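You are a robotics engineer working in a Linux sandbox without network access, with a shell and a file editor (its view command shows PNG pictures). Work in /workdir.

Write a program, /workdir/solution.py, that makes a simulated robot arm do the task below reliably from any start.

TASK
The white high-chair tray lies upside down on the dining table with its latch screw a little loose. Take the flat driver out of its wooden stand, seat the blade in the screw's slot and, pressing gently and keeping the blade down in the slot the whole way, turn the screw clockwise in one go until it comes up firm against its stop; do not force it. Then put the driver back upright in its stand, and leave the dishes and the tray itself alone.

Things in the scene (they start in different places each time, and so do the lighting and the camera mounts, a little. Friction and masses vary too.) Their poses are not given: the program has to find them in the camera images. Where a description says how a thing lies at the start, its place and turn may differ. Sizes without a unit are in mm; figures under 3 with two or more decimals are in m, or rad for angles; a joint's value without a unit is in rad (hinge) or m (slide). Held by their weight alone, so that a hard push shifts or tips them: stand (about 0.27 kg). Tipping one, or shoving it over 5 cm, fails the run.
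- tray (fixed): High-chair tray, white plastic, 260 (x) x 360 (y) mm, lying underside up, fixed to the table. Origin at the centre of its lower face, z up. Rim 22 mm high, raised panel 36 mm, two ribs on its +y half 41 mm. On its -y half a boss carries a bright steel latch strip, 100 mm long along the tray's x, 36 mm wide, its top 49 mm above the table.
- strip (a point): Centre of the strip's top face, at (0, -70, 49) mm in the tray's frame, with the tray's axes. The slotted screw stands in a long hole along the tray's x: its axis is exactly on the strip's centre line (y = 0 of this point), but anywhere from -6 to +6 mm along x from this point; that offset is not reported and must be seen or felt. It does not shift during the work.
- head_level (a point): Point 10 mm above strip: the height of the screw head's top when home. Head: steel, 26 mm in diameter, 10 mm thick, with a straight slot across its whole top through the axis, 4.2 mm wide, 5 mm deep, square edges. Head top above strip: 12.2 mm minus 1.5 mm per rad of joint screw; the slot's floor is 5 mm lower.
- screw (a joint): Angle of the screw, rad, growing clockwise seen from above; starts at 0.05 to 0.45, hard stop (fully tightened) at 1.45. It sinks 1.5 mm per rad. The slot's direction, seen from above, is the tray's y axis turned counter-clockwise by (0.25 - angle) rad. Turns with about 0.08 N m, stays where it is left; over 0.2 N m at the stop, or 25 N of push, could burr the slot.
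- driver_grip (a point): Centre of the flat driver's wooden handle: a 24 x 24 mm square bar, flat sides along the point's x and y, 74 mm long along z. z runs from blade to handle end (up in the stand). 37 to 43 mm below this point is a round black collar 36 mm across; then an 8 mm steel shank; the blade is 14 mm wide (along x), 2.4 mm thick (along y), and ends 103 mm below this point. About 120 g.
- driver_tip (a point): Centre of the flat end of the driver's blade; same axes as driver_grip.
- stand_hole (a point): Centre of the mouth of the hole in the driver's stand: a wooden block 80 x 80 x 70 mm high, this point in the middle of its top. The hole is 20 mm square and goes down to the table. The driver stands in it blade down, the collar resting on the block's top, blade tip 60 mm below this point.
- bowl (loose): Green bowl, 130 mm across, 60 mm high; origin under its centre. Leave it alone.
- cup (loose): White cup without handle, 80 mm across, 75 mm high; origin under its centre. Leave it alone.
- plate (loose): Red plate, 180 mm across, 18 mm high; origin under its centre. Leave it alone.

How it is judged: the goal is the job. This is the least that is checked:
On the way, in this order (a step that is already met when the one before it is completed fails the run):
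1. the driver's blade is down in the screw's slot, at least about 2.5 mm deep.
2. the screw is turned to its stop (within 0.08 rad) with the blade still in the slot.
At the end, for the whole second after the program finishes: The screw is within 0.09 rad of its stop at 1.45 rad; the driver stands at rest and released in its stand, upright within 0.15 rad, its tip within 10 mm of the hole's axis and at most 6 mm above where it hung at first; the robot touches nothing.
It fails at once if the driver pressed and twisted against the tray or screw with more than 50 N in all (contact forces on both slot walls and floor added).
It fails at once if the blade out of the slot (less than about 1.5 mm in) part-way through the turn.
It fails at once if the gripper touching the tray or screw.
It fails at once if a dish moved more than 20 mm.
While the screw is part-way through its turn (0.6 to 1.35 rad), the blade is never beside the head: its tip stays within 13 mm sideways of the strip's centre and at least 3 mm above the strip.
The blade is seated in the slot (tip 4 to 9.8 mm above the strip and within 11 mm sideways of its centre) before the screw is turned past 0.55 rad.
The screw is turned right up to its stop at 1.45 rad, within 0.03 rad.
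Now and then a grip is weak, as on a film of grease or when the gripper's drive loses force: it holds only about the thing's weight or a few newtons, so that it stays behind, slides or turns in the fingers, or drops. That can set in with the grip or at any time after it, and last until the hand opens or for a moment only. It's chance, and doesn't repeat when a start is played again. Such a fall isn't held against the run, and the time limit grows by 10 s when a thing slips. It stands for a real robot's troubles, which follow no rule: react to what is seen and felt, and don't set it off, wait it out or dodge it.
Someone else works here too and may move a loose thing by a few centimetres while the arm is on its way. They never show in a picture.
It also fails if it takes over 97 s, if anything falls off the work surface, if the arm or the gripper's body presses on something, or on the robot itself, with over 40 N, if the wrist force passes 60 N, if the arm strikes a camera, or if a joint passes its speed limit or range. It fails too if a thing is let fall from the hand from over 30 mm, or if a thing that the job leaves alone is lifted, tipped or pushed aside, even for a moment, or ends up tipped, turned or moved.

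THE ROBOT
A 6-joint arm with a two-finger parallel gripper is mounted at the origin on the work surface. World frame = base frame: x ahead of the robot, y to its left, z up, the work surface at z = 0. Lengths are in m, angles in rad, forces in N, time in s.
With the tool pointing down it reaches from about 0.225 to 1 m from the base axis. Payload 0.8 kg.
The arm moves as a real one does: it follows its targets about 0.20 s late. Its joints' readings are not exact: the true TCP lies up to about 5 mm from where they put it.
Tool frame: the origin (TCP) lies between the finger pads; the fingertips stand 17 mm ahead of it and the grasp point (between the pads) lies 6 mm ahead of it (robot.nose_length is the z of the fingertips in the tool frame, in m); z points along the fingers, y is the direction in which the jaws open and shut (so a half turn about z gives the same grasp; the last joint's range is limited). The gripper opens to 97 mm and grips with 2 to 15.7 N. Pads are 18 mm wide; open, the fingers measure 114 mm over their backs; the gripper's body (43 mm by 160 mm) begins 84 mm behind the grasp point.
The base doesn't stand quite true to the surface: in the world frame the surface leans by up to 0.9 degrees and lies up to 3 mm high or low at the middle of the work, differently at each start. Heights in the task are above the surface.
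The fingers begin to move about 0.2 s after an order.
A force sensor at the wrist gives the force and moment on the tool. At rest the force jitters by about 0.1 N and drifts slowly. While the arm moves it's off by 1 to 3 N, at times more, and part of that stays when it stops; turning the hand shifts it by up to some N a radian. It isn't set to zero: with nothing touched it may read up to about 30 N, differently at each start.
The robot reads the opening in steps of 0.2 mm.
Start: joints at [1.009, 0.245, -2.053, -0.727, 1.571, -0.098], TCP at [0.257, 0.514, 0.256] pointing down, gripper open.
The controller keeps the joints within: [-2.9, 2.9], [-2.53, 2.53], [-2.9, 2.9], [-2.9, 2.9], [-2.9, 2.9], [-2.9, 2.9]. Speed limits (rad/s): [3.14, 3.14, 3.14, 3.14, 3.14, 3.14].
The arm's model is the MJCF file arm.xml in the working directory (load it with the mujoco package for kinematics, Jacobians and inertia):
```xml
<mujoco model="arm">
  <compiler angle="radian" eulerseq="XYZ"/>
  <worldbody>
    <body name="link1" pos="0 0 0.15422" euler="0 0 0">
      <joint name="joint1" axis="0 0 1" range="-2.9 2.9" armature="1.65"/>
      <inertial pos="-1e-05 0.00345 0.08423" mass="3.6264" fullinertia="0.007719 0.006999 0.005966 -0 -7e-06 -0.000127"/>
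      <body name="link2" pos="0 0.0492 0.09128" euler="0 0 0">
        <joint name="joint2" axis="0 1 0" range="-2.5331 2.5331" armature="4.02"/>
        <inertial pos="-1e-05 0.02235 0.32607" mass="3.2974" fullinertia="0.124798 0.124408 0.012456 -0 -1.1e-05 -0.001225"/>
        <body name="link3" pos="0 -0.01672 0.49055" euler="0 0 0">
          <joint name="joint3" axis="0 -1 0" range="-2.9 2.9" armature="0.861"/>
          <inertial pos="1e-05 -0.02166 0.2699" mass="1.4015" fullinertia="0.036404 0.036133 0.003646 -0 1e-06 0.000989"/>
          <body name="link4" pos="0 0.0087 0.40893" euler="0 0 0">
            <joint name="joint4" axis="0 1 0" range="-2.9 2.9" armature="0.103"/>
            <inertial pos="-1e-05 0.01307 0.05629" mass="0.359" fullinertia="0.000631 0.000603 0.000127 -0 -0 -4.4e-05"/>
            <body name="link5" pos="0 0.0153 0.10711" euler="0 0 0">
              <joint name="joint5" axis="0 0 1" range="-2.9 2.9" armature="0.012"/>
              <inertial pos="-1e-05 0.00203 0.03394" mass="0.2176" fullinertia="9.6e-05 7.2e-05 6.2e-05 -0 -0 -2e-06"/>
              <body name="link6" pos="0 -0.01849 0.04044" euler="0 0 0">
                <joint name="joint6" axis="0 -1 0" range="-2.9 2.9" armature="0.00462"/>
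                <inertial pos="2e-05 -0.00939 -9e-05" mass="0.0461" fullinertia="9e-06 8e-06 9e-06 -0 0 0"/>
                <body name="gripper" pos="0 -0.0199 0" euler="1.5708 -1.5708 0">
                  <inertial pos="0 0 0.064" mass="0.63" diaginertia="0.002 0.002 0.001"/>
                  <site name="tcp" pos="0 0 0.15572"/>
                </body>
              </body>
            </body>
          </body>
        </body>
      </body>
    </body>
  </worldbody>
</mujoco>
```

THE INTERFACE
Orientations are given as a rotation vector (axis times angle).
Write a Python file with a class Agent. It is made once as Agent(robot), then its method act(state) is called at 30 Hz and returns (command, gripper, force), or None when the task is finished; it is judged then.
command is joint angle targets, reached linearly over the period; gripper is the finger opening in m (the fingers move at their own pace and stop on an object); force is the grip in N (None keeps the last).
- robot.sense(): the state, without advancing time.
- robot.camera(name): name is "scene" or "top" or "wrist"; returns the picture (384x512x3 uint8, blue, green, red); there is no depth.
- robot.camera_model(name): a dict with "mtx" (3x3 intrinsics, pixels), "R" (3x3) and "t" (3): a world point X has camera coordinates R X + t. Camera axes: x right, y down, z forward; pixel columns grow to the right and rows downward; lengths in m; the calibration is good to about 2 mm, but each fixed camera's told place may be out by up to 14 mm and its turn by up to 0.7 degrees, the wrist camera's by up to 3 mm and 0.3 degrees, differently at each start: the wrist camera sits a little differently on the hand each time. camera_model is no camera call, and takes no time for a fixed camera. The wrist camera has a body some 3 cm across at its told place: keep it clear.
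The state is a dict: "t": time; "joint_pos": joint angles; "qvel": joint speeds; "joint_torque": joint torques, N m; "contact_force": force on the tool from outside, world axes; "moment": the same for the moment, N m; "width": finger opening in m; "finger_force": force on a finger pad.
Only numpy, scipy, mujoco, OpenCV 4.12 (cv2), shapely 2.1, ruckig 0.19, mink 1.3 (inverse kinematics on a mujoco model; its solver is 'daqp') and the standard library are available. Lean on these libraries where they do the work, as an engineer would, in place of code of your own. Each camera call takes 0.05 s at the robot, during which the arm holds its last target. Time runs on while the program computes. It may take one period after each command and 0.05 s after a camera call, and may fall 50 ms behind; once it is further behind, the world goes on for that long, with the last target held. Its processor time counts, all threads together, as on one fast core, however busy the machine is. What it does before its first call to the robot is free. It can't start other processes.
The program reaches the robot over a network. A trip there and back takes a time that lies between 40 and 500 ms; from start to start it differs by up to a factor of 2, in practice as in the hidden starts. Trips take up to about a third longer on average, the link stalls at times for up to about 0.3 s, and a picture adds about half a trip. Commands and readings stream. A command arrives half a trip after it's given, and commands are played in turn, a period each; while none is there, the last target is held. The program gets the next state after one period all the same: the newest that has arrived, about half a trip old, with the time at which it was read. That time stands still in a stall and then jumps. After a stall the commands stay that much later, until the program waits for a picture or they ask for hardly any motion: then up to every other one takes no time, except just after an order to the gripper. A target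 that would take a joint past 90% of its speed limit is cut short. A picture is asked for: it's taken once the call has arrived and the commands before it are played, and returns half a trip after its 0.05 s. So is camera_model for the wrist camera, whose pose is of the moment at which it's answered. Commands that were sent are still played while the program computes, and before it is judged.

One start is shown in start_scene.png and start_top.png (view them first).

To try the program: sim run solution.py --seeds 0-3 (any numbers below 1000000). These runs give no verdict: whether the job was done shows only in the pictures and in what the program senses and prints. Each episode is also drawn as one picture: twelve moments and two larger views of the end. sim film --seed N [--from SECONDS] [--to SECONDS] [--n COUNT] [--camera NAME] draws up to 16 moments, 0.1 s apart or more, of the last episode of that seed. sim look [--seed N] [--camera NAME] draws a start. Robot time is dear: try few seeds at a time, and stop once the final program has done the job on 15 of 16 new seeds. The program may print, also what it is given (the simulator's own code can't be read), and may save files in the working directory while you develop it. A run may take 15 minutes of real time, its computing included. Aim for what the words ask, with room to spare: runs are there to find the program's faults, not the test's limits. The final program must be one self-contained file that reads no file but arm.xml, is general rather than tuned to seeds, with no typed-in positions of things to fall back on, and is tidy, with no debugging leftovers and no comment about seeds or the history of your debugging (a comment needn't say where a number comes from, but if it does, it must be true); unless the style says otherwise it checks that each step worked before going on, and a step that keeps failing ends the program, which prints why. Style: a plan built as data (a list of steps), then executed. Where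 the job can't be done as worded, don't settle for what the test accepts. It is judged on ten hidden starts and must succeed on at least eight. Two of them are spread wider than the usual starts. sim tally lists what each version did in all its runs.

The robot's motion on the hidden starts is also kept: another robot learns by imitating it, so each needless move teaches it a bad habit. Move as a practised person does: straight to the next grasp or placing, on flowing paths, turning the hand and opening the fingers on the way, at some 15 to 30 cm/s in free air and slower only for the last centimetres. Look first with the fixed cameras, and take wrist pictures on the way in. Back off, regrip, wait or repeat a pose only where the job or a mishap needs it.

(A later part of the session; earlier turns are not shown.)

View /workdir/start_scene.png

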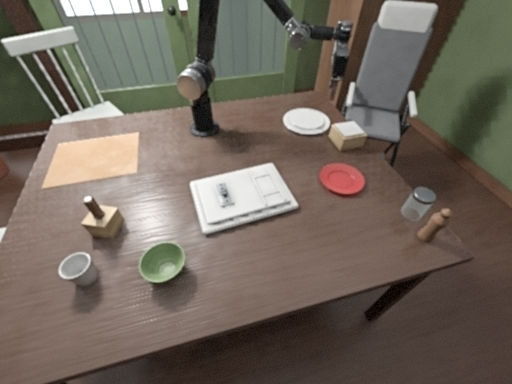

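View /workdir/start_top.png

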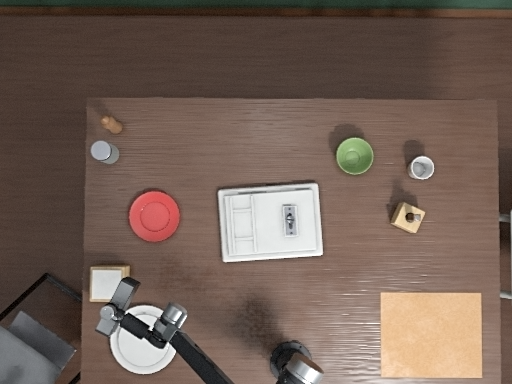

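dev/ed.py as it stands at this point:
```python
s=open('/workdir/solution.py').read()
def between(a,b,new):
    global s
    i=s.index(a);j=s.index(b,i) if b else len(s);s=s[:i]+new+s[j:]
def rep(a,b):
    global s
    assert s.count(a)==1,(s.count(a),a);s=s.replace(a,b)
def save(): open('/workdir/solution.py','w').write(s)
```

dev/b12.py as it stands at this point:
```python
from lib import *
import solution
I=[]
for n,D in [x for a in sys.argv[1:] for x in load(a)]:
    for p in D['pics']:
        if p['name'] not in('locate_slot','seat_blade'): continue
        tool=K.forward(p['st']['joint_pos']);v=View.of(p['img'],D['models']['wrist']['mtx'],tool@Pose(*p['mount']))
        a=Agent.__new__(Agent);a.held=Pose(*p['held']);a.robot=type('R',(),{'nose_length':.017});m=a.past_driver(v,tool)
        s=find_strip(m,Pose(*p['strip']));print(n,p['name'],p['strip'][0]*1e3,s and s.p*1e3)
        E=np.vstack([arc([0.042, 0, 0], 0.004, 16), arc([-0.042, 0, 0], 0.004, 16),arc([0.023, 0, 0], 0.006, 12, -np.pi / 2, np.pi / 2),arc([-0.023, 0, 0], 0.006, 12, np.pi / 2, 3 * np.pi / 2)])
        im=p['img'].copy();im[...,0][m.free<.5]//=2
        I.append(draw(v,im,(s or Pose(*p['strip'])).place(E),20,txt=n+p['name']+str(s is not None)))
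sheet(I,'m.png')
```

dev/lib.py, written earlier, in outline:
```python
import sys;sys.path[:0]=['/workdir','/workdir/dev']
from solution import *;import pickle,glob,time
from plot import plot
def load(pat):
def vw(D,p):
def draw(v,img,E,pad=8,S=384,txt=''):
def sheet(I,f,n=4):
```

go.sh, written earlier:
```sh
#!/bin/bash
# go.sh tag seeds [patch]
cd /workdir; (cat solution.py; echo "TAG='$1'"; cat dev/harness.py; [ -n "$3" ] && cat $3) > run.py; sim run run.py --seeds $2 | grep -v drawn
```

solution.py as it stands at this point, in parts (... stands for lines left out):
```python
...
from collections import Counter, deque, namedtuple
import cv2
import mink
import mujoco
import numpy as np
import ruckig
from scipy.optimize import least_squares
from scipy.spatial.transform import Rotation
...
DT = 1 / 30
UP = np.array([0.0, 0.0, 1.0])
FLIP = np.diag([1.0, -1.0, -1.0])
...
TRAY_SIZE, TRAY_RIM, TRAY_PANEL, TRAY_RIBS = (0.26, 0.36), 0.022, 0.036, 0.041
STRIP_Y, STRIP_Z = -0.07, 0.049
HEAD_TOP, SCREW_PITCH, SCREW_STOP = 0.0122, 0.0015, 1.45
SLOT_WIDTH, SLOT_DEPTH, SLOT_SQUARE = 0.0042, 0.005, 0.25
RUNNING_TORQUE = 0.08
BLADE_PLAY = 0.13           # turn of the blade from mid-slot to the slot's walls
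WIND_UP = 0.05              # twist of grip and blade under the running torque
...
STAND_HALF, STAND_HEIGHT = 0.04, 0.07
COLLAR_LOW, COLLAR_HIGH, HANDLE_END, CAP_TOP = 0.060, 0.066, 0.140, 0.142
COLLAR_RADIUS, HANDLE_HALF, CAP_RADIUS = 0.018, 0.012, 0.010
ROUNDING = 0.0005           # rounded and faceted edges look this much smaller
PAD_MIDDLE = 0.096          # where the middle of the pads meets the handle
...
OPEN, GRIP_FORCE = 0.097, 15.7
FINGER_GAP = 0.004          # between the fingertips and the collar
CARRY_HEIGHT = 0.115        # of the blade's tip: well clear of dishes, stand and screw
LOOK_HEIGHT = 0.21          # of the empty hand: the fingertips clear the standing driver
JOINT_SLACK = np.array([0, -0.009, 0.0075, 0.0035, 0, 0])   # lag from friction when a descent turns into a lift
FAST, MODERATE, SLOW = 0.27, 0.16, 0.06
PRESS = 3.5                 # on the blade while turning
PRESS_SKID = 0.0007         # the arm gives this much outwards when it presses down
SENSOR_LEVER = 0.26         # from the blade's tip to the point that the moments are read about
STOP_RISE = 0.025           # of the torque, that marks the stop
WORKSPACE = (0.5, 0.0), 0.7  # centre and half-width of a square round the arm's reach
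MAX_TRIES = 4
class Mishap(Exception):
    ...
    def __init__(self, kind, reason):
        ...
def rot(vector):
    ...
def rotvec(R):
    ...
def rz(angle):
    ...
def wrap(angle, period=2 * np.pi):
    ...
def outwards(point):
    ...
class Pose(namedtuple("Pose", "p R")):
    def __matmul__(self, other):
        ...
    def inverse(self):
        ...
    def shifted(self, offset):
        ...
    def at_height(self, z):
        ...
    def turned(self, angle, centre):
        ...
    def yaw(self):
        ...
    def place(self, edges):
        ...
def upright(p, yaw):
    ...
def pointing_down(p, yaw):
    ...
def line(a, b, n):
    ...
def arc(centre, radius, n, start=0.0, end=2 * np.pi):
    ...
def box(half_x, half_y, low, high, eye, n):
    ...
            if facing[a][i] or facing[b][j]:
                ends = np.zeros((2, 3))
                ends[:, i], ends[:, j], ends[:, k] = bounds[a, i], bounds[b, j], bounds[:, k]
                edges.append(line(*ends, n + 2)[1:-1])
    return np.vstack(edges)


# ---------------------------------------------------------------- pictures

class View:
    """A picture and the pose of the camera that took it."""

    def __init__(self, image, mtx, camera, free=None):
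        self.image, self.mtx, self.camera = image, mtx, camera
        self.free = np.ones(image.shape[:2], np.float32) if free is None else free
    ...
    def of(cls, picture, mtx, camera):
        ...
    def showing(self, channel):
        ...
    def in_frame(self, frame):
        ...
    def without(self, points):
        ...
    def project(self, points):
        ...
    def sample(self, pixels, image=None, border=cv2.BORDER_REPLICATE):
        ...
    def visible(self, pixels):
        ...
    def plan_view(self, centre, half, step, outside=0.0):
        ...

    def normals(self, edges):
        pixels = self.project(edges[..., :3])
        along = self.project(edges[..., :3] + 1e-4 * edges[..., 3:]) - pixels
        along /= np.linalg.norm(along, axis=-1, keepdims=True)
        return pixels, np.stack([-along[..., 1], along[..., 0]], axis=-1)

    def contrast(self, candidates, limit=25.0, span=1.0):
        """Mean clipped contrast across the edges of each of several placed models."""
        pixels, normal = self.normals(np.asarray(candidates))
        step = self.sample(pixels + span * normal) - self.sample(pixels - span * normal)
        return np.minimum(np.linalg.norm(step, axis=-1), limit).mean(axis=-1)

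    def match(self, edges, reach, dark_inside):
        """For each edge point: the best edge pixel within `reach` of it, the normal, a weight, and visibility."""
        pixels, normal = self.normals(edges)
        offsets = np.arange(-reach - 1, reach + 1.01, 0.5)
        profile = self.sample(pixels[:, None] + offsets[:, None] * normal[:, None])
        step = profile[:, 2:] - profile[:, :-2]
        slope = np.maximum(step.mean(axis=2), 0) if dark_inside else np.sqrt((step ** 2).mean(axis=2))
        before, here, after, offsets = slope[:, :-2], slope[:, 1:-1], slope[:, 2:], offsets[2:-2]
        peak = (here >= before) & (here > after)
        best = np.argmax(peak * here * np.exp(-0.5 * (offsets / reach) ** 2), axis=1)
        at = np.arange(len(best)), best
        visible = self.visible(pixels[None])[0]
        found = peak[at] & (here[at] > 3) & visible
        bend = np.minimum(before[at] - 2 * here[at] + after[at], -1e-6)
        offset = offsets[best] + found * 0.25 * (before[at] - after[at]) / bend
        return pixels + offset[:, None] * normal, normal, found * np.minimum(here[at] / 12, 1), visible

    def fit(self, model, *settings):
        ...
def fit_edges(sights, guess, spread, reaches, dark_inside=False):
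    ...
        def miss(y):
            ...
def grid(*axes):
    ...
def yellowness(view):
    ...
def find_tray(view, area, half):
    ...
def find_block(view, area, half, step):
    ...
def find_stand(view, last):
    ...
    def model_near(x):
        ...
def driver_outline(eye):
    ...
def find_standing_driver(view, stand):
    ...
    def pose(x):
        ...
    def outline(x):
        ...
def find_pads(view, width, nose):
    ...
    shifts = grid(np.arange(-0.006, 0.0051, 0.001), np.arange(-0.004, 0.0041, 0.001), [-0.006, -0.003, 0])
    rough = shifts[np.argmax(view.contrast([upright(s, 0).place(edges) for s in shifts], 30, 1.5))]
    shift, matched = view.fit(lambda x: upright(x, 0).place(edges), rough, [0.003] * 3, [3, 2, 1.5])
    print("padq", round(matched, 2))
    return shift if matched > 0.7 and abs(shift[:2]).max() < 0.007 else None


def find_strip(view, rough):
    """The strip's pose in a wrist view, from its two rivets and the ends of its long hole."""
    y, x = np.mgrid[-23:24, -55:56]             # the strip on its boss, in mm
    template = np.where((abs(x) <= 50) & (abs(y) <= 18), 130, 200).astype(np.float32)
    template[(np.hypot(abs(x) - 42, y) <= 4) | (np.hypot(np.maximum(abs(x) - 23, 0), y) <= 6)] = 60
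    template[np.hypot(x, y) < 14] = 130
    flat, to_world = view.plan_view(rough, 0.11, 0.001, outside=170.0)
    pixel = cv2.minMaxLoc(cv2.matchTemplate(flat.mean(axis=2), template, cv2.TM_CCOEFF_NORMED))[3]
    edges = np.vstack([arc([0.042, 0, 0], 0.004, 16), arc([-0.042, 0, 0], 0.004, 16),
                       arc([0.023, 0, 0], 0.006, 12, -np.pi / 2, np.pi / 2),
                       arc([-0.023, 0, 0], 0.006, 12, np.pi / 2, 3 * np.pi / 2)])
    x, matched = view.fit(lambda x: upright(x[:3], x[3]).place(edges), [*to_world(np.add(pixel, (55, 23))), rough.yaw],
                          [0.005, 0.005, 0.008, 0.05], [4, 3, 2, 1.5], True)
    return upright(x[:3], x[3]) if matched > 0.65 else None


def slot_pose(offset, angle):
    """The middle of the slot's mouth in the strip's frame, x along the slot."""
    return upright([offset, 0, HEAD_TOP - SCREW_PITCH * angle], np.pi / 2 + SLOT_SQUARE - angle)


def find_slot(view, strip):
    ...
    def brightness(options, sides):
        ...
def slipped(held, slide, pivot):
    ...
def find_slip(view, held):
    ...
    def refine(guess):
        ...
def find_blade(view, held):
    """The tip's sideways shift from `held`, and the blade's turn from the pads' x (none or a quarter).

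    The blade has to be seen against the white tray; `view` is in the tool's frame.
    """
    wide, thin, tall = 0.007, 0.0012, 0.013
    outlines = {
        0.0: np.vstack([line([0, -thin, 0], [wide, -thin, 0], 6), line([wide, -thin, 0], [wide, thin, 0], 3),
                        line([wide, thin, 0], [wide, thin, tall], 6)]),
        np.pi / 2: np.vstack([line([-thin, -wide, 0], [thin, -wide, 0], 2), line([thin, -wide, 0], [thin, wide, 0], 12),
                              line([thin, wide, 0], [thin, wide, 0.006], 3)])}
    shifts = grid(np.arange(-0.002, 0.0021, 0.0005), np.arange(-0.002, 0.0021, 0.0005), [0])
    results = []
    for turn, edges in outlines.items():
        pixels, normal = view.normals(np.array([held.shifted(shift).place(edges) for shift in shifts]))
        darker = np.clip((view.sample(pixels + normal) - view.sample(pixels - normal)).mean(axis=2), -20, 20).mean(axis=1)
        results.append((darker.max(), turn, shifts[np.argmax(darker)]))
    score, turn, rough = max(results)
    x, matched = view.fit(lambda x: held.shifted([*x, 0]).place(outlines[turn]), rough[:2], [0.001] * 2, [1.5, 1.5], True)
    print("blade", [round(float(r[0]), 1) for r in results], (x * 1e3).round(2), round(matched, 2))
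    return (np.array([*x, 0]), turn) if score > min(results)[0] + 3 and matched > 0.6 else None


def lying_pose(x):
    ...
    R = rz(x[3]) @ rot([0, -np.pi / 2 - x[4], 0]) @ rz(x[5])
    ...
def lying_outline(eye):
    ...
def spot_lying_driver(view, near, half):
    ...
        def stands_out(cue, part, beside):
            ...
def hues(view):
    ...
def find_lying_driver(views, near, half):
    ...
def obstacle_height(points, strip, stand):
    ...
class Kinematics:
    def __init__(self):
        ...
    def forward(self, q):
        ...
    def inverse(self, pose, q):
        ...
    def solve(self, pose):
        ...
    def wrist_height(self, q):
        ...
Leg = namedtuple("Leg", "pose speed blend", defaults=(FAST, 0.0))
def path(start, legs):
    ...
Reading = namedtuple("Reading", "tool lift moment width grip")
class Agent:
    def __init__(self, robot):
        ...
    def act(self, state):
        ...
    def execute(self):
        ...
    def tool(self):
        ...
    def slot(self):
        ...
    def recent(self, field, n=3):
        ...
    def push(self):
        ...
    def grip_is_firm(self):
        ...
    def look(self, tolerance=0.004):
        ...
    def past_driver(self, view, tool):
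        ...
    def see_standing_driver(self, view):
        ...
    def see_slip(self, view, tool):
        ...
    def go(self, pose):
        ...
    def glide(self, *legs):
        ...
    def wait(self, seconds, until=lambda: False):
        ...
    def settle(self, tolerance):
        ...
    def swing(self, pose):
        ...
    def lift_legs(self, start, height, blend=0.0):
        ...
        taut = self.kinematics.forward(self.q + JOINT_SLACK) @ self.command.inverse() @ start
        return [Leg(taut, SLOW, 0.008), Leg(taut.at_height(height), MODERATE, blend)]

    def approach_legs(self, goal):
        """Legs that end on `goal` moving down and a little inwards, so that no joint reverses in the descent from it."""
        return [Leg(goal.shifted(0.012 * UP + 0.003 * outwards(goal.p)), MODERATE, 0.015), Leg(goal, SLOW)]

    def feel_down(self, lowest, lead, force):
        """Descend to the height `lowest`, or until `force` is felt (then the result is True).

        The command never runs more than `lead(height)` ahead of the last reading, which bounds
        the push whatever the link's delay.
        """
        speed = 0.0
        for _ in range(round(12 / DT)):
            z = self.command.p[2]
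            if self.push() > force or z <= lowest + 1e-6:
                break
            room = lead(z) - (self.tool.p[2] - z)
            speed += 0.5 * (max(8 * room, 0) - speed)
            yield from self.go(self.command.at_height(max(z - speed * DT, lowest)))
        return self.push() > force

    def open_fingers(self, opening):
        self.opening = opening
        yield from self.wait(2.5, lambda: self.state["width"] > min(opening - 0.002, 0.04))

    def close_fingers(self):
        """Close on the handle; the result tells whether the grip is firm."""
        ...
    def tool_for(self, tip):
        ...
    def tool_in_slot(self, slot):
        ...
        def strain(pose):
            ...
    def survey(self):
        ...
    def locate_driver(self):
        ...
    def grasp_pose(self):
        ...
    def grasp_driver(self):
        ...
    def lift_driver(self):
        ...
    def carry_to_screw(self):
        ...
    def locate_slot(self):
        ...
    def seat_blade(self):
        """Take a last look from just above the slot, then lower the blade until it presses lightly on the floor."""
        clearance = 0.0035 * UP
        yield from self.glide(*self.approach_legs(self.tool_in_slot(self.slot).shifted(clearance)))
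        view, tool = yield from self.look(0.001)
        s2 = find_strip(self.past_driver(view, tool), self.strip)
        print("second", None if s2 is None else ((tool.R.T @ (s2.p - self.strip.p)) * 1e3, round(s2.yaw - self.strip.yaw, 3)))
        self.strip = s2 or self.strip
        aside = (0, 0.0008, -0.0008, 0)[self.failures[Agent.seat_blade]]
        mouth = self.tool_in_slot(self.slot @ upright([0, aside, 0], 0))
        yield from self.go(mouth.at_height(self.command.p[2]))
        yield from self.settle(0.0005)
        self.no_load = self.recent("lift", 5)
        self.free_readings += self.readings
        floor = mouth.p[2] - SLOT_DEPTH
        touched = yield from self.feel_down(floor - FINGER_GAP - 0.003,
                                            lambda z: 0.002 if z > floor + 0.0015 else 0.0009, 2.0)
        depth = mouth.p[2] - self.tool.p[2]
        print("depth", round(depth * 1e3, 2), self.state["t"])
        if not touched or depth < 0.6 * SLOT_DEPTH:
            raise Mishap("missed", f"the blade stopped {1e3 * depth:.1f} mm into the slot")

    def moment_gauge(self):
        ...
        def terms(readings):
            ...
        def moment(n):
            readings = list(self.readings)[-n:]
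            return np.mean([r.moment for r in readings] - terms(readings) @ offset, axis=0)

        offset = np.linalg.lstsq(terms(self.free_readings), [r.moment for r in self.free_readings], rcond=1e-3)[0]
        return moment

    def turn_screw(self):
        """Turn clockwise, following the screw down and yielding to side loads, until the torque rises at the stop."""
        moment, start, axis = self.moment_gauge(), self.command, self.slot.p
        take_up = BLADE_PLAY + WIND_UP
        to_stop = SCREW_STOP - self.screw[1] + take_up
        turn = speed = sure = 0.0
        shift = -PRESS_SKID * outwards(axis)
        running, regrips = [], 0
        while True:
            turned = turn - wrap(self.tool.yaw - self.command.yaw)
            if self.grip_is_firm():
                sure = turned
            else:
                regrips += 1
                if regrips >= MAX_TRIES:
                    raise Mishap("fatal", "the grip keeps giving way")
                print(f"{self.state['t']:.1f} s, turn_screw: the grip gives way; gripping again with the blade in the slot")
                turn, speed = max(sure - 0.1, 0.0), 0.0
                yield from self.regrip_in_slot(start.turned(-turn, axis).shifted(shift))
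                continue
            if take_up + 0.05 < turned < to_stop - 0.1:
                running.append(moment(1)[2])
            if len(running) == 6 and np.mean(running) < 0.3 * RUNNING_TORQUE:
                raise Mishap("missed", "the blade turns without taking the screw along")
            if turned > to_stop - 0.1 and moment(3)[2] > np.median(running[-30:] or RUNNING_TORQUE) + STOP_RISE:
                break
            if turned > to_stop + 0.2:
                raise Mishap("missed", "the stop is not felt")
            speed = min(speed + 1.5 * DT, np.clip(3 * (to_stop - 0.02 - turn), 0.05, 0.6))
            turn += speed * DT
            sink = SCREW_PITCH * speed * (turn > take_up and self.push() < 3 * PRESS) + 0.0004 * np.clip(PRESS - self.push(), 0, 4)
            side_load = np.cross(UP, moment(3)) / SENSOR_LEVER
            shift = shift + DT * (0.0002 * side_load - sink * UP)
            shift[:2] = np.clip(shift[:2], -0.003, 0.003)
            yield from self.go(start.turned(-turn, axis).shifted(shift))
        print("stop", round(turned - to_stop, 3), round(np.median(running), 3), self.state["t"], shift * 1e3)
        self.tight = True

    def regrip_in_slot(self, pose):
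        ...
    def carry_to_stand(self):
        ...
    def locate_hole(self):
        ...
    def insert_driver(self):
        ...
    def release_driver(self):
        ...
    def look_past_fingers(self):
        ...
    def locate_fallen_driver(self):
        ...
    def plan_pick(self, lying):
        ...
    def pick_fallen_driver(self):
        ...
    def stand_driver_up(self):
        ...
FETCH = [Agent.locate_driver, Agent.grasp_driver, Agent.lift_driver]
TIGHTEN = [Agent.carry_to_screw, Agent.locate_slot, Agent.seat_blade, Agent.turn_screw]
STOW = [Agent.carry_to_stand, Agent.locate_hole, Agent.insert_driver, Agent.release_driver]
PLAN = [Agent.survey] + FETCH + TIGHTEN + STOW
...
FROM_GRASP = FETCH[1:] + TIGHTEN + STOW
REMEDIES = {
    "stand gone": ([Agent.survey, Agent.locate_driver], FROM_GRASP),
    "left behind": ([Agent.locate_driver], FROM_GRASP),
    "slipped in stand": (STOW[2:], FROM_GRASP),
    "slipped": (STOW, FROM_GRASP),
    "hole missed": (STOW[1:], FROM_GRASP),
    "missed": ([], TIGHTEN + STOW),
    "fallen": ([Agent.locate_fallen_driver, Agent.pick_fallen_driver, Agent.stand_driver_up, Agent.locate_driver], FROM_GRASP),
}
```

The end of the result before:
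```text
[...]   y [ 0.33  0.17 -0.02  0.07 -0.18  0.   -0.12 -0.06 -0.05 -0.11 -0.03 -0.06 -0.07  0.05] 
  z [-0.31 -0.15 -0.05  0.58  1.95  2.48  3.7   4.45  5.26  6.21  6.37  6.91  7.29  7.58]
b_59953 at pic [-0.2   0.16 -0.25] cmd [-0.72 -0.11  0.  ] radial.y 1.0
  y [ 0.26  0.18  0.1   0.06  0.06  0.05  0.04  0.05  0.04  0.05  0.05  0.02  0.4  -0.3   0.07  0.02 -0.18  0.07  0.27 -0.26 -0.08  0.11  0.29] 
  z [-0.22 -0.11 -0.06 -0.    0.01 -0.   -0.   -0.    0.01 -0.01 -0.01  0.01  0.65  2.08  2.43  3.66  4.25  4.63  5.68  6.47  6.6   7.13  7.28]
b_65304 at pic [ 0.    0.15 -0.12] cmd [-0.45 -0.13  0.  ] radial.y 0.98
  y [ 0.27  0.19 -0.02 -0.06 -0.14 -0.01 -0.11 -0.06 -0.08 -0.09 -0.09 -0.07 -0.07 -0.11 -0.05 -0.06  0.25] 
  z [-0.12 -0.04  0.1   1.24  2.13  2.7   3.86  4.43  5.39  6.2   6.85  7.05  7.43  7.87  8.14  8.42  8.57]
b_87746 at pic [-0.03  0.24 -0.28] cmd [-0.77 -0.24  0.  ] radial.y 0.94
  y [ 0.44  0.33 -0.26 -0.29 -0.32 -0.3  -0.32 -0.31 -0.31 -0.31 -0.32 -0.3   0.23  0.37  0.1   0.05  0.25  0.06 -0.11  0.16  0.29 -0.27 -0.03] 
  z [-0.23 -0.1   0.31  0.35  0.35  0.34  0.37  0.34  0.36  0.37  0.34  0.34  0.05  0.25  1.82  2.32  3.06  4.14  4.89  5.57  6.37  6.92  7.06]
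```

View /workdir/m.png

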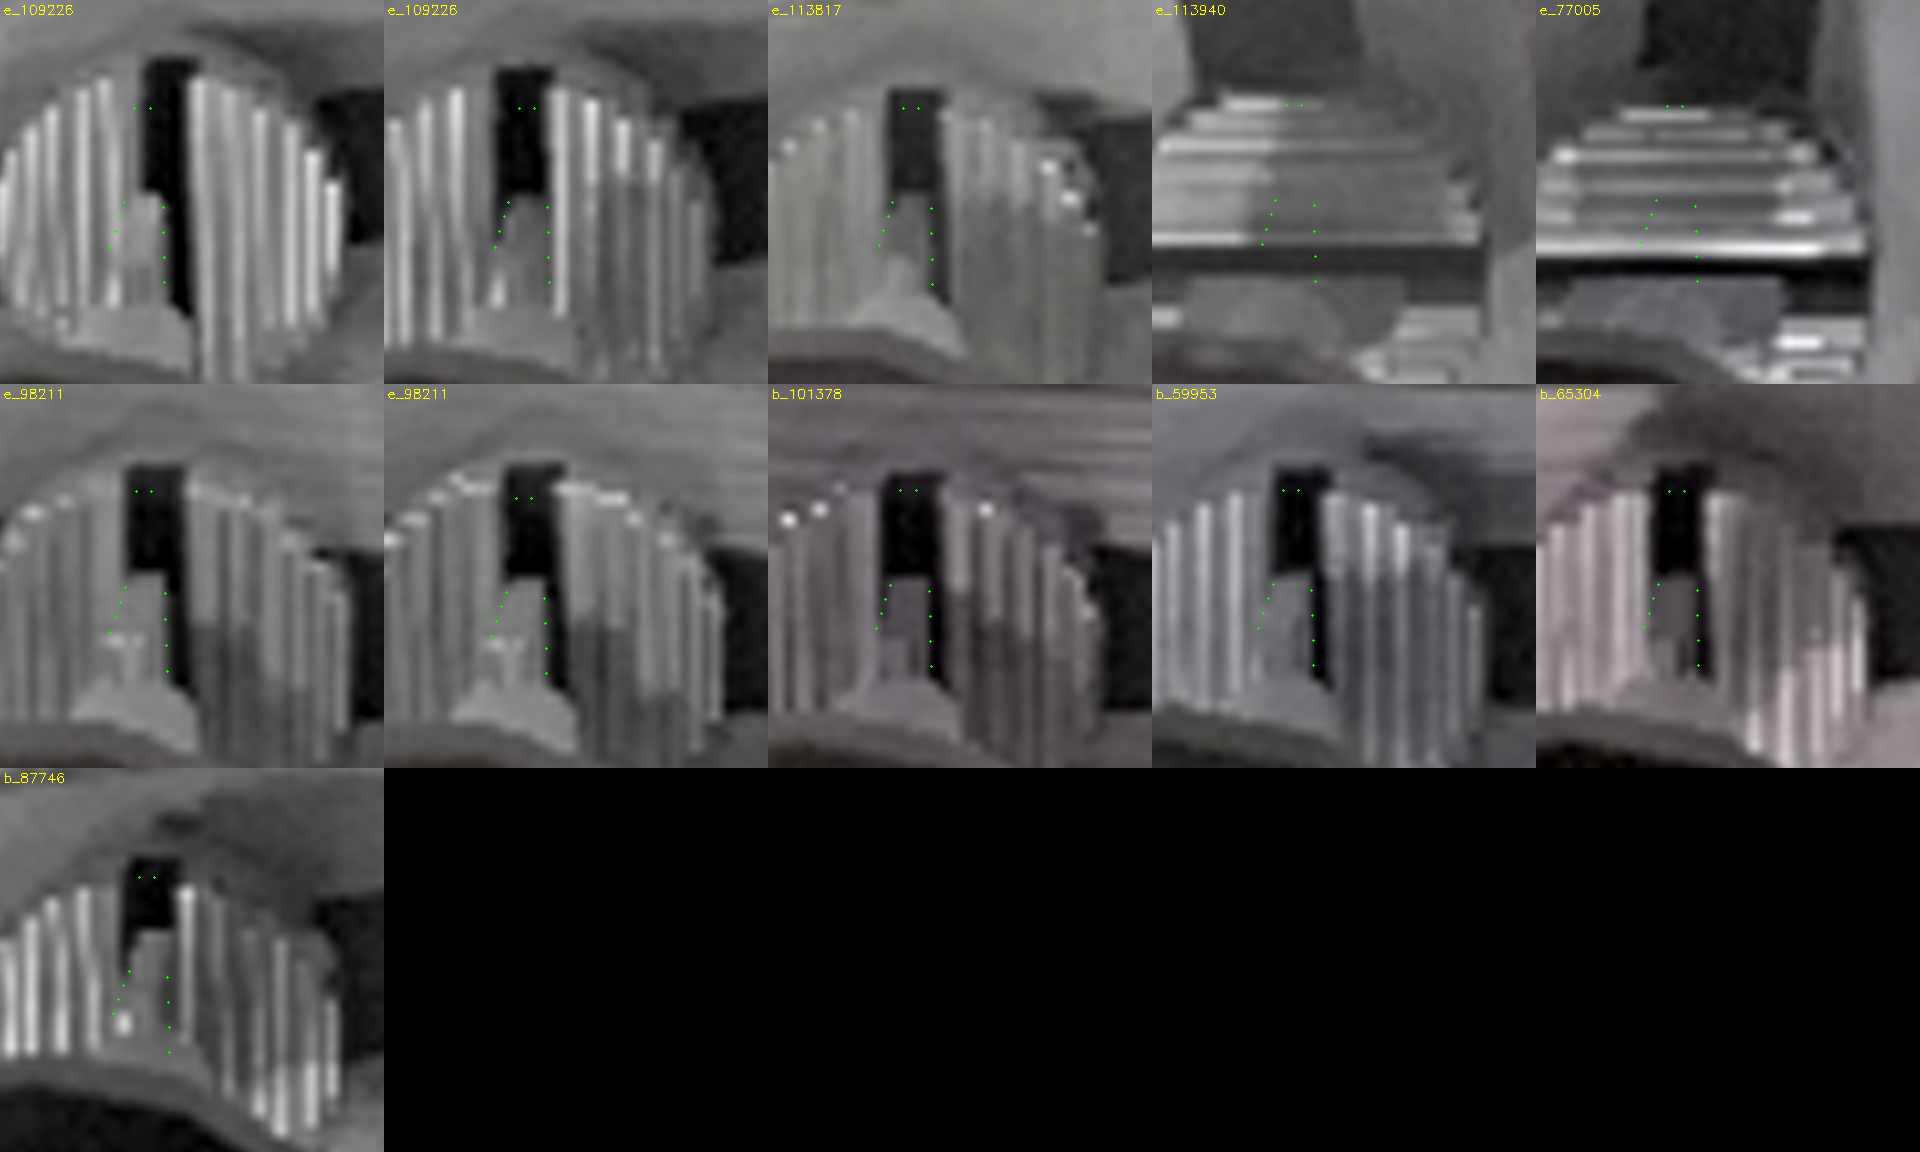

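```bash
cd /workdir; cat > dev/edit5.py <<'E'
from ed import *
between("    def contrast(self","    def match(",'''    def steps(self, candidates, span):
        """The change of colour outwards across each edge point of each of several placed models."""
        pixels, normal = self.normals(np.asarray(candidates))
        return self.sample(pixels + span * normal) - self.sample(pixels - span * normal)

    def contrast(self, candidates, limit=25.0, span=1.0):
        """For each model, the mean clipped contrast across its edges."""
        return np.minimum(np.linalg.norm(self.steps(candidates, span), axis=-1), limit).mean(axis=-1)

    def darkness(self, candidates, limit=20.0, span=1.0):
        """For each model, how much darker it is just inside its outline than just outside."""
        return np.clip(self.steps(candidates, span).mean(axis=-1), -limit, limit).mean(axis=-1)

''')
between("        pixels, normal = view.normals(np.array([held","        results.append","        darker = view.darkness([held.shifted(shift).place(edges) for shift in shifts])\n")
between("def find_strip(","def slot_pose",'''def refine_strip(view, guess, spread, reaches):
    x, matched = view.fit(lambda x: upright(x[:3], x[3]).place(STRIP_EDGES), guess, spread, reaches, True)
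    print("stripq", round(matched, 2))
    return upright(x[:3], x[3]) if matched > 0.75 else None


def find_strip(view, rough):
    """The strip's pose in a wrist view, from its two rivets and the ends of its long hole."""
    y, x = np.mgrid[-23:24, -55:56]             # the strip on its boss, in mm
    template = np.where((abs(x) <= 50) & (abs(y) <= 18), 130, 200).astype(np.float32)
    template[(np.hypot(abs(x) - 42, y) <= 4) | (np.hypot(np.maximum(abs(x) - 23, 0), y) <= 6)] = 60
    template[np.hypot(x, y) < 14] = 130
    flat, to_world = view.plan_view(rough, 0.11, 0.001, outside=170.0)
    pixel = cv2.minMaxLoc(cv2.matchTemplate(flat.mean(axis=2), template, cv2.TM_CCOEFF_NORMED))[3]
    centre = to_world(np.add(pixel, (55, 23)))
    ray = (centre - view.camera.p) / (centre - view.camera.p)[2]
    options = [[*(centre + rough.R @ (along, across, 0) + up * ray), rough.yaw + turn]
               for along, across, up, turn in grid(np.arange(-0.005, 0.0051, 0.001), np.arange(-0.003, 0.0031, 0.001),
                                                   np.arange(-0.012, 0.0121, 0.006), [-0.03, 0, 0.03])]
    scores = view.darkness([upright(x[:3], x[3]).place(STRIP_EDGES) for x in options], 30, 1.5)
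    return refine_strip(view, options[np.argmax(scores)], [0.003, 0.003, 0.006, 0.05], [2.5, 2, 1.5])


''')
rep('''# ---------------------------------------------------------------- pictures
''','''STRIP_EDGES = np.vstack([arc([0.042, 0, 0], 0.004, 16), arc([-0.042, 0, 0], 0.004, 16),
                         arc([0.023, 0, 0], 0.006, 12, -np.pi / 2, np.pi / 2),
                         arc([-0.023, 0, 0], 0.006, 12, np.pi / 2, 3 * np.pi / 2)])


# ---------------------------------------------------------------- pictures
''')
between("    def feel_down","    def open_fingers",'''    def feel_down(self, lowest, lead, force, correction=np.zeros(3)):
        """Descend to the height `lowest`, or until `force` is felt (then the result is True).

        The command never runs more than `lead(height)` ahead of the last reading, which bounds
        the push whatever the link's delay. A sideways `correction` is worked in over the first
        2.5 mm, so that no joint has to reverse against its friction.
        """
        start, z, speed = self.command, self.command.p[2], 0.0
        for _ in range(round(12 / DT)):
            if self.push() > force or z <= lowest:
                break
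            room = lead(z) - (self.tool.p[2] - z)
            speed += 0.5 * (max(8 * room, 0) - speed)
            z = max(z - speed * DT, lowest)
            yield from self.go(start.shifted(correction * min((start.p[2] - z) / 0.0025, 1)).at_height(z))
        return self.push() > force

''')
between("        clearance = 0.0035","        depth = mouth",'''        mouth = self.tool_in_slot(self.slot)
        yield from self.glide(*self.approach_legs(mouth.shifted(0.004 * UP + 0.0003 * outwards(mouth.p))))
        view, tool = yield from self.look(0.001)
        s2 = refine_strip(self.past_driver(view, tool), [*self.strip.p, self.strip.yaw], [0.002, 0.002, 0.0003, 0.002], [3, 2, 1.5])
        print("second", None if s2 is None else ((tool.R.T @ (s2.p - self.strip.p)) * 1e3, round(s2.yaw - self.strip.yaw, 3)))
        self.strip = s2 or self.strip
        mouth, across = self.tool_in_slot(self.slot), self.slot.R[:, 1]
        aside = (0, 0, 0.0008, -0.0008)[self.failures[Agent.seat_blade]]
        yield from self.wait(DT)
        self.no_load = self.recent("lift", 5)
        self.free_readings += self.readings
        floor = mouth.p[2] - SLOT_DEPTH
        touched = yield from self.feel_down(floor - FINGER_GAP - 0.003, lambda z: 0.002 if z > floor + 0.0015 else 0.0009,
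                                            2.0, across * (across @ (mouth.p - self.command.p) + aside))
''')
save()
E
(cd dev; python edit5.py); python dev/b12.py e_ b_ a_ d_113817| paste - - | grep locate_slot; dev/go.sh f 14-21 | grep -v -e standq -e padq -e '^    stand' -e hole -e '^    pads'
```

```text
stripq 1.0	e_109226 locate_slot [513.14 -36.27  49.  ] [531.54 -35.65  43.66]
stripq 0.98	e_109226 locate_slot [529.88 -33.1   61.13] [530.73 -36.79  43.01]
stripq 1.0	e_109226 locate_slot [529.88 -33.1   61.13] [531.1  -37.44  43.18]
stripq 1.0	e_113817 locate_slot [647.07 -10.99  49.  ] [628.82 -22.09  47.04]
stripq 1.0	e_113940 locate_slot [566.07 -81.75  48.19] [564.88 -81.18  47.07]
stripq 0.96	e_77005 locate_slot [556.01  -6.3   49.  ] [559.   -13.3   46.48]
stripq 1.0	e_98211 locate_slot [482.33 175.15  49.  ] [475.11 158.78  48.46]
stripq 1.0	e_98211 locate_slot [475.65 158.17  48.3 ] [475.2  158.28  48.3 ]
stripq 0.98	b_101378 locate_slot [540.67  40.08  49.  ] [541.62  35.79  42.95]
stripq 1.0	b_59953 locate_slot [500.94  59.16  49.  ] [499.38  67.2   46.86]
stripq 1.0	b_65304 locate_slot [582.5   25.47  49.  ] [584.6   37.83  51.2 ]
stripq 1.0	b_87746 locate_slot [647.08  13.86  49.  ] [640.75  15.82  46.97]
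stripq 1.0	a_104781 locate_slot [549.34 155.13  49.  ] [559.61 151.27  47.18]
stripq 1.0	a_127845 locate_slot [633.72 224.11  49.  ] [644.91 196.43  45.64]
stripq 0.96	a_80702 locate_slot [611.64   7.06  49.  ] [596.39   2.15  44.24]
stripq 1.0	a_86900 locate_slot [499.51  81.66  49.  ] [499.1   94.9   44.15]
stripq 0.98	a_86900 locate_slot [499.51  81.66  49.  ] [499.09  94.88  44.55]
seed 14: ran (31.75 s, 0.47 s of it while the program computed)
  peaks (forces smoothed over 0.04 s; joint_speed as a share of its limit): {'wrist_N': 10.0, 'joint_speed': 0.22}
  printed:
    slip [-0.5  3.4  0.5] 0.91
    slip [-0.5  2.9  0.3] 0.86
    stripq 1.0
    blade [20.0, 8.5] [-0.21 -0.05] 1.0
    strip [0.6009 0.0933 0.0475] 0.218 screw [0.0016 0.2707]
    stripq 0.95
    second (array([-0.6574,  0.311 ,  0.0536]), np.float64(-0.001))
    depth 5.37 16.55
    stop 0.037 0.079 21.3083 [ 0.1784 -0.6543 -1.8985]
    slip [ 0.  -0.6  0.5] 0.78
    The screw is tight and the driver is back in its stand.
    /workdir/data/f_78783.pkl
seed 15: ran (32.57 s, 0.52 s of it while the program computed)
  peaks (forces smoothed over 0.04 s; joint_speed as a share of its limit): {'wrist_N': 9.69, 'joint_speed': 0.26}
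  printed:
    slip [-0.1  1.5  1.2] 0.77
    slip [-0.5  6.2  1. ] 0.81
    stripq 1.0
    blade [20.0, 9.3] [-0.43 -0.91] 1.0
    strip [0.5592 0.0033 0.045 ] -0.269 screw [0.001  0.1116]
    stripq 0.96
    second (array([-0.7171,  0.3411,  0.0928]), np.float64(0.0))
    depth 4.78 17.2917
    stop 0.031 0.075 22.125 [-1.8936 -0.2215 -2.1114]
    slip [0.4 3.5 1.7] 0.77
    The screw is tight and the driver is back in its stand.
    /workdir/data/f_106737.pkl
seed 16: ran (29.27 s, 0.47 s of it while the program computed)
  peaks (forces smoothed over 0.04 s; joint_speed as a share of its limit): {'wrist_N': 8.99, 'joint_speed': 0.24}
  printed:
    slip [-0.7  6.1  0.5] 0.78
    slip [-0.6  4.   0. ] 0.75
    stripq 1.0
    blade [20.0, 8.1] [-0.32  0.26] 1.0
    strip [0.5121 0.1513 0.051 ] -0.09 screw [0.0016 0.0613]
    stripq 0.98
    second (array([-0.9983,  0.2342,  0.2577]), np.float64(0.001))
    depth 4.6 15.5
    stop -0.026 0.078 19.375 [-0.2392 -0.3702 -2.1282]
    slip [ 0.2 -0.5  0.1] 0.81
    The screw is tight and the driver is back in its stand.
    /workdir/data/f_106243.pkl
seed 17: ran (31.12 s, 0.49 s of it while the program computed)
  peaks (forces smoothed over 0.04 s; joint_speed as a share of its limit): {'wrist_N': 8.85, 'joint_speed': 0.3}
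  printed:
    slip [-1.1 10.2  0.5] 0.88
    slip [-0.9 10.4  0.8] 0.73
    stripq 1.0
    blade [20.0, 10.5] [-0.3  -0.38] 0.87
    strip [0.6579 0.0463 0.0485] -0.081 screw [-0.0037  0.2094]
    stripq 0.98
    second (array([-0.7201, -0.0809, -0.1882]), np.float64(-0.0))
    depth 4.51 16.0917
    stop 0.032 0.078 20.825 [ 0.2725 -0.9931 -2.016 ]
    slip [-0.7  4.9  0.6] 0.84
    The screw is tight and the driver is back in its stand.
    /workdir/data/f_114641.pkl
seed 18: ran (31.4 s, 0.44 s of it while the program computed)
  peaks (forces smoothed over 0.04 s; joint_speed as a share of its limit): {'wrist_N': 8.42, 'joint_speed': 0.25}
  printed:
    slip [-0.4  1.5  0.7] 0.92
    slip [-0.4  2.2  0.5] 0.89
    stripq 0.96
    blade [20.0, 8.2] [ 0.16 -0.01] 1.0
    strip [0.5305 0.1011 0.0492] -0.251 screw [0.0055 0.273 ]
    stripq 0.95
    second (array([-0.7616,  0.0511, -0.1182]), np.float64(-0.001))
    depth 3.87 16.4333
    stop 0.028 0.083 20.9333 [-0.9907  0.718  -1.873 ]
    slip [-0.7  3.7  0.9] 0.84
    The screw is tight and the driver is back in its stand.
    /workdir/data/f_103791.pkl
seed 19: ran (34.13 s, 0.61 s of it while the program computed)
  peaks (forces smoothed over 0.04 s; joint_speed as a share of its limit): {'wrist_N': 6.32, 'joint_speed': 0.25}
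  printed:
    slip [-0.4 -0.1  0.5] 0.84
    slip [-0.5  0.2  0.6] 0.78
    stripq 1.0
    blade [20.0, 8.7] [ 0.28 -0.77] 0.93
    strip [0.578  0.1369 0.0465] -0.266 screw [-0.0024  0.3291]
    stripq 0.96
    second (array([-0.7833, -0.3148,  0.0308]), np.float64(-0.001))
    depth 4.81 17.325
    stop 0.08 0.08 22.8583 [-1.0742 -0.65   -1.9104]
    slip [-0.6  3.2  0.8] 0.66
       other [-1.  -0.5  1.4] 0.78
    The screw is tight and the driver is back in its stand.
    /workdir/data/f_92651.pkl
seed 20: ran (32.62 s, 0.53 s of it while the program computed)
  peaks (forces smoothed over 0.04 s; joint_speed as a share of its limit): {'wrist_N': 6.52, 'joint_speed': 0.3}
  printed:
    slip [-0.5 -0.1  0. ] 0.8
    slip [-0.2  1.4  0.5] 0.86
    stripq 1.0
    blade [20.0, 10.6] [-0.06  0.02] 1.0
    strip [0.6266 0.0899 0.0483] 0.017 screw [-0.0012  0.0824]
    stripq 0.98
    second (array([-0.6111,  0.1627, -0.0662]), np.float64(-0.002))
    depth 4.49 16.95
    stop 0.031 0.083 21.9167 [-0.5434 -0.2592 -2.1811]
    slip [-0.5 -4.3  0.2] 0.84
    The screw is tight and the driver is back in its stand.
    /workdir/data/f_60269.pkl
seed 21: ran (32.24 s, 0.54 s of it while the program computed)
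  peaks (forces smoothed over 0.04 s; joint_speed as a share of its limit): {'wrist_N': 5.91, 'joint_speed': 0.24}
  printed:
    slip [-1.5 -0.3  0.2] 0.86
    slip [-0.9  5.3  0.2] 0.8
    stripq 1.0
    blade [20.0, 14.4] [-0.59  0.12] 0.8
    strip [0.616  0.0309 0.0491] -0.242 screw [0.0017 0.4401]
    stripq 0.94
    second (array([-0.3886, -0.2007, -0.1212]), np.float64(0.001))
    depth 5.51 16.85
    stop 0.036 0.088 21.2833 [-0.3716  0.1234 -1.6827]
    slip [  0.1 -10.1  -0.3] 0.94
    The screw is tight and the driver is back in its stand.
    /workdir/data/f_105426.pkl
8 run
```

```bash
cd /workdir; cat > dev/b14.py <<'E'
from lib import *
O=[]
for n,D in [x for a in sys.argv[1:] for x in load(a)]:
    t=[l[0]['t'] for l in D['log'] if l[2]=='turn_screw'];im=traces(D,t[0]-1,t[-1]+1.5,H=110,W=750);im=im[110:440];cv2.putText(im,n,(400,15),0,.6,(255,0,0));O.append(im)
sheet(O,'m2.png',2)
E
python dev/b14.py f_
```

View /workdir/m2.png

View /workdir/pics/film_14_16.png

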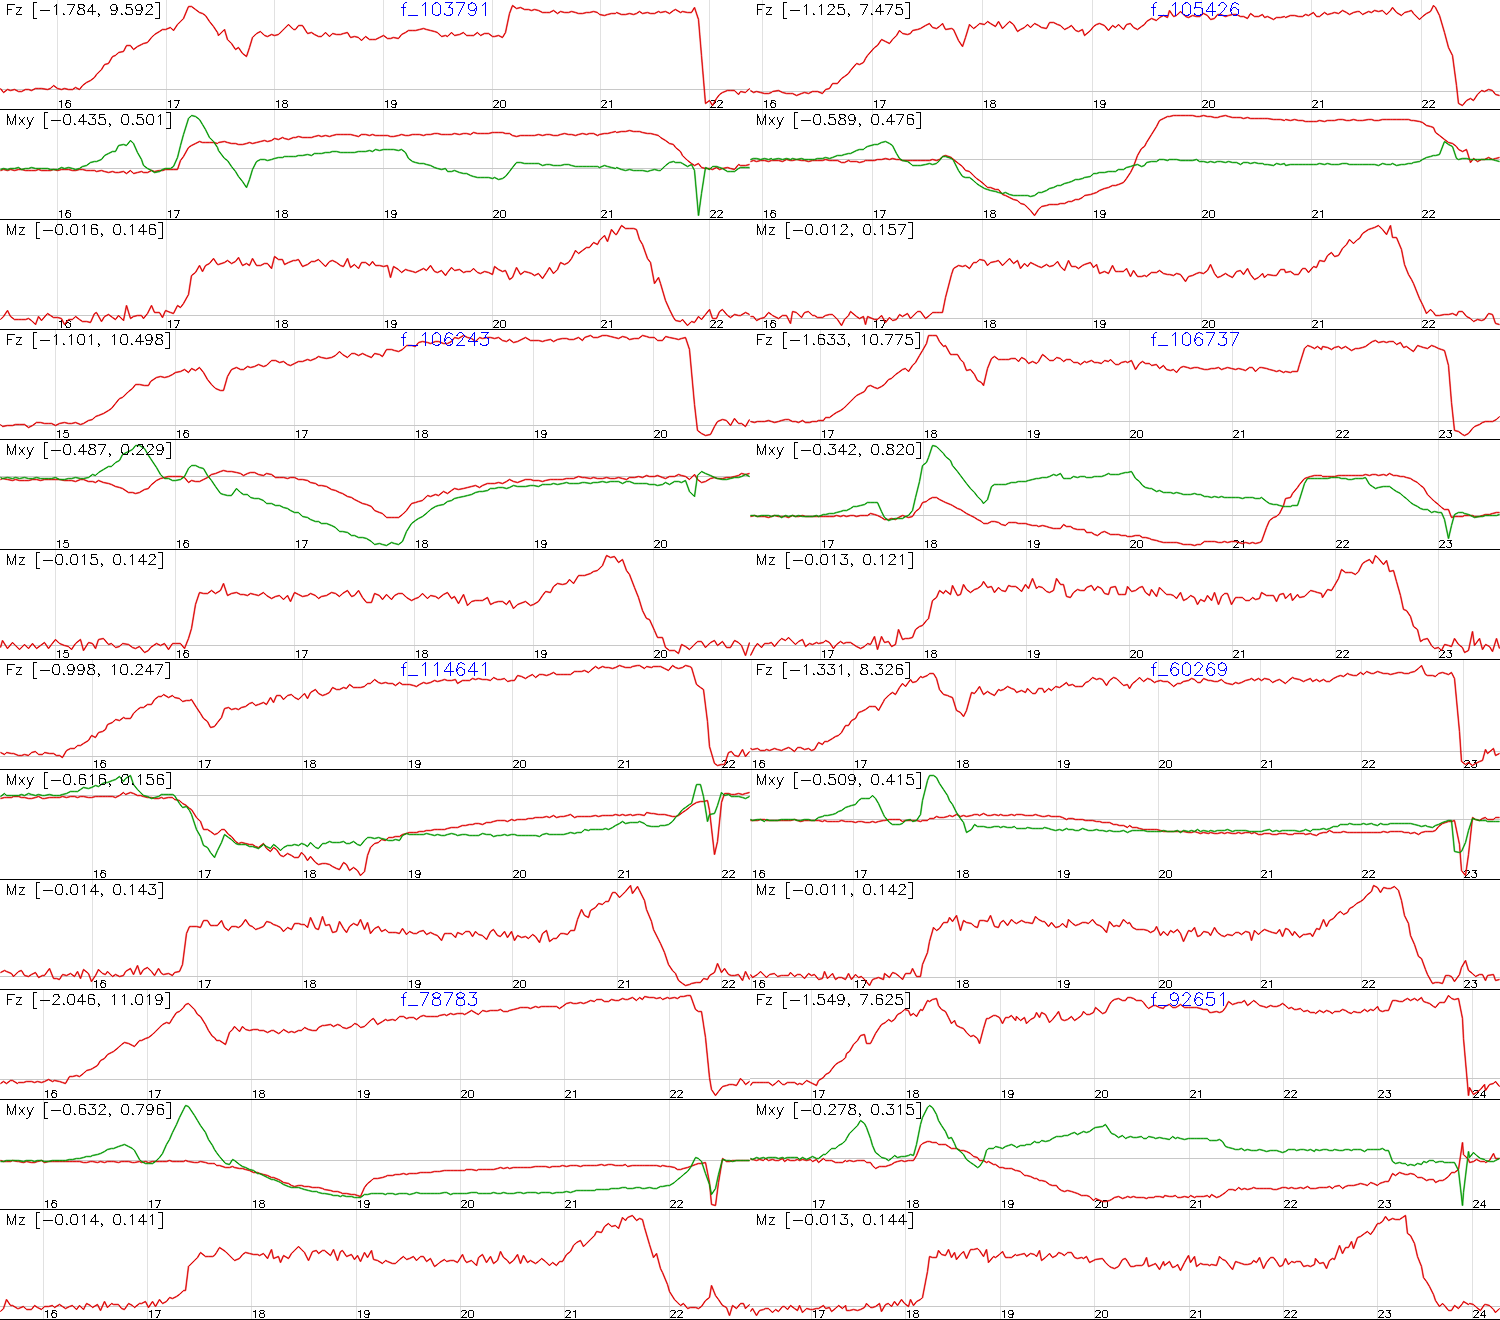

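```text
The path /workdir/pics/film_14_16.png does not exist. Please provide a valid path.
```

```bash
cd /workdir; cat > dev/b15.py <<'E'
from lib import *
for n,D in [x for a in sys.argv[1:] for x in load(a)]:
    L=D['log'];P=[K.forward(l[0]['joint_pos']) for l in L];ps=np.array([p.yaw for p in P]);X=np.c_[ps*0+1,np.cos(ps),np.sin(ps)]
    M=np.array([l[0]['moment'][2] for l in L]);k=np.array([p.p[2]>.165 and p.R[2,2]<-.99 for p in P]);E=M-X@np.linalg.lstsq(X[k],M[k],rcond=None)[0]
    i=[j for j,l in enumerate(L) if l[2]=='turn_screw'];e=[j for j in i if E[j]>.05][0];sy=Pose(*D['pics'][-1]['strip']).yaw
    a=i[-1]+np.argmax(E[i[-1]:i[-1]+25]);rel=[j for j in range(a,a+60) if E[j]<.02][0]
    print(n,'engage %.3f'%(ps[i[0]]-ps[e]),'peak yaw rel stop %.3f'%wrap(ps[a]-sy-np.pi/2+1.2,np.pi/2),'release %.3f'%wrap(ps[rel]-sy-np.pi/2+1.2,np.pi/2),'peak %.3f'%E[a-1:a+2].mean(),'w',L[e][0]['width'])
E
python dev/b15.py f_ e_; ls pics | tail -12
```

```text
f_103791 engage 0.174 peak yaw rel stop -0.219 release -0.157 peak 0.139 w 0.02394
f_105426 engage 0.189 peak yaw rel stop -0.232 release -0.163 peak 0.152 w 0.02394
f_106243 engage 0.114 peak yaw rel stop -0.166 release -0.108 peak 0.135 w 0.02457
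f_106737 engage 0.183 peak yaw rel stop -0.223 release -0.158 peak 0.116 w 0.02415
f_114641 engage 0.180 peak yaw rel stop -0.224 release -0.169 peak 0.135 w 0.02394
f_60269 engage 0.169 peak yaw rel stop -0.219 release -0.160 peak 0.138 w 0.02394
f_78783 engage 0.185 peak yaw rel stop -0.231 release -0.166 peak 0.137 w 0.02394
f_92651 engage 0.229 peak yaw rel stop -0.275 release -0.211 peak 0.132 w 0.02457
e_109226 engage 0.180 peak yaw rel stop -0.219 release -0.159 peak 0.140 w 0.02394
e_113817 engage 0.185 peak yaw rel stop -0.230 release -0.159 peak 0.134 w 0.02394
e_113940 engage 0.173 peak yaw rel stop -0.203 release -0.150 peak 0.140 w 0.02394
e_77005 engage 0.189 peak yaw rel stop -0.233 release -0.166 peak 0.142 w 0.02394
e_98211 engage 0.164 peak yaw rel stop -0.215 release -0.145 peak 0.134 w 0.02394
film_4_0.png
film_4_1.png
film_6_0.png
film_6_1.png
look_1.png
look_2.png
look_3.png
look_4.png
look_5.png
look_6.png
look_7.png
look_8.png
```

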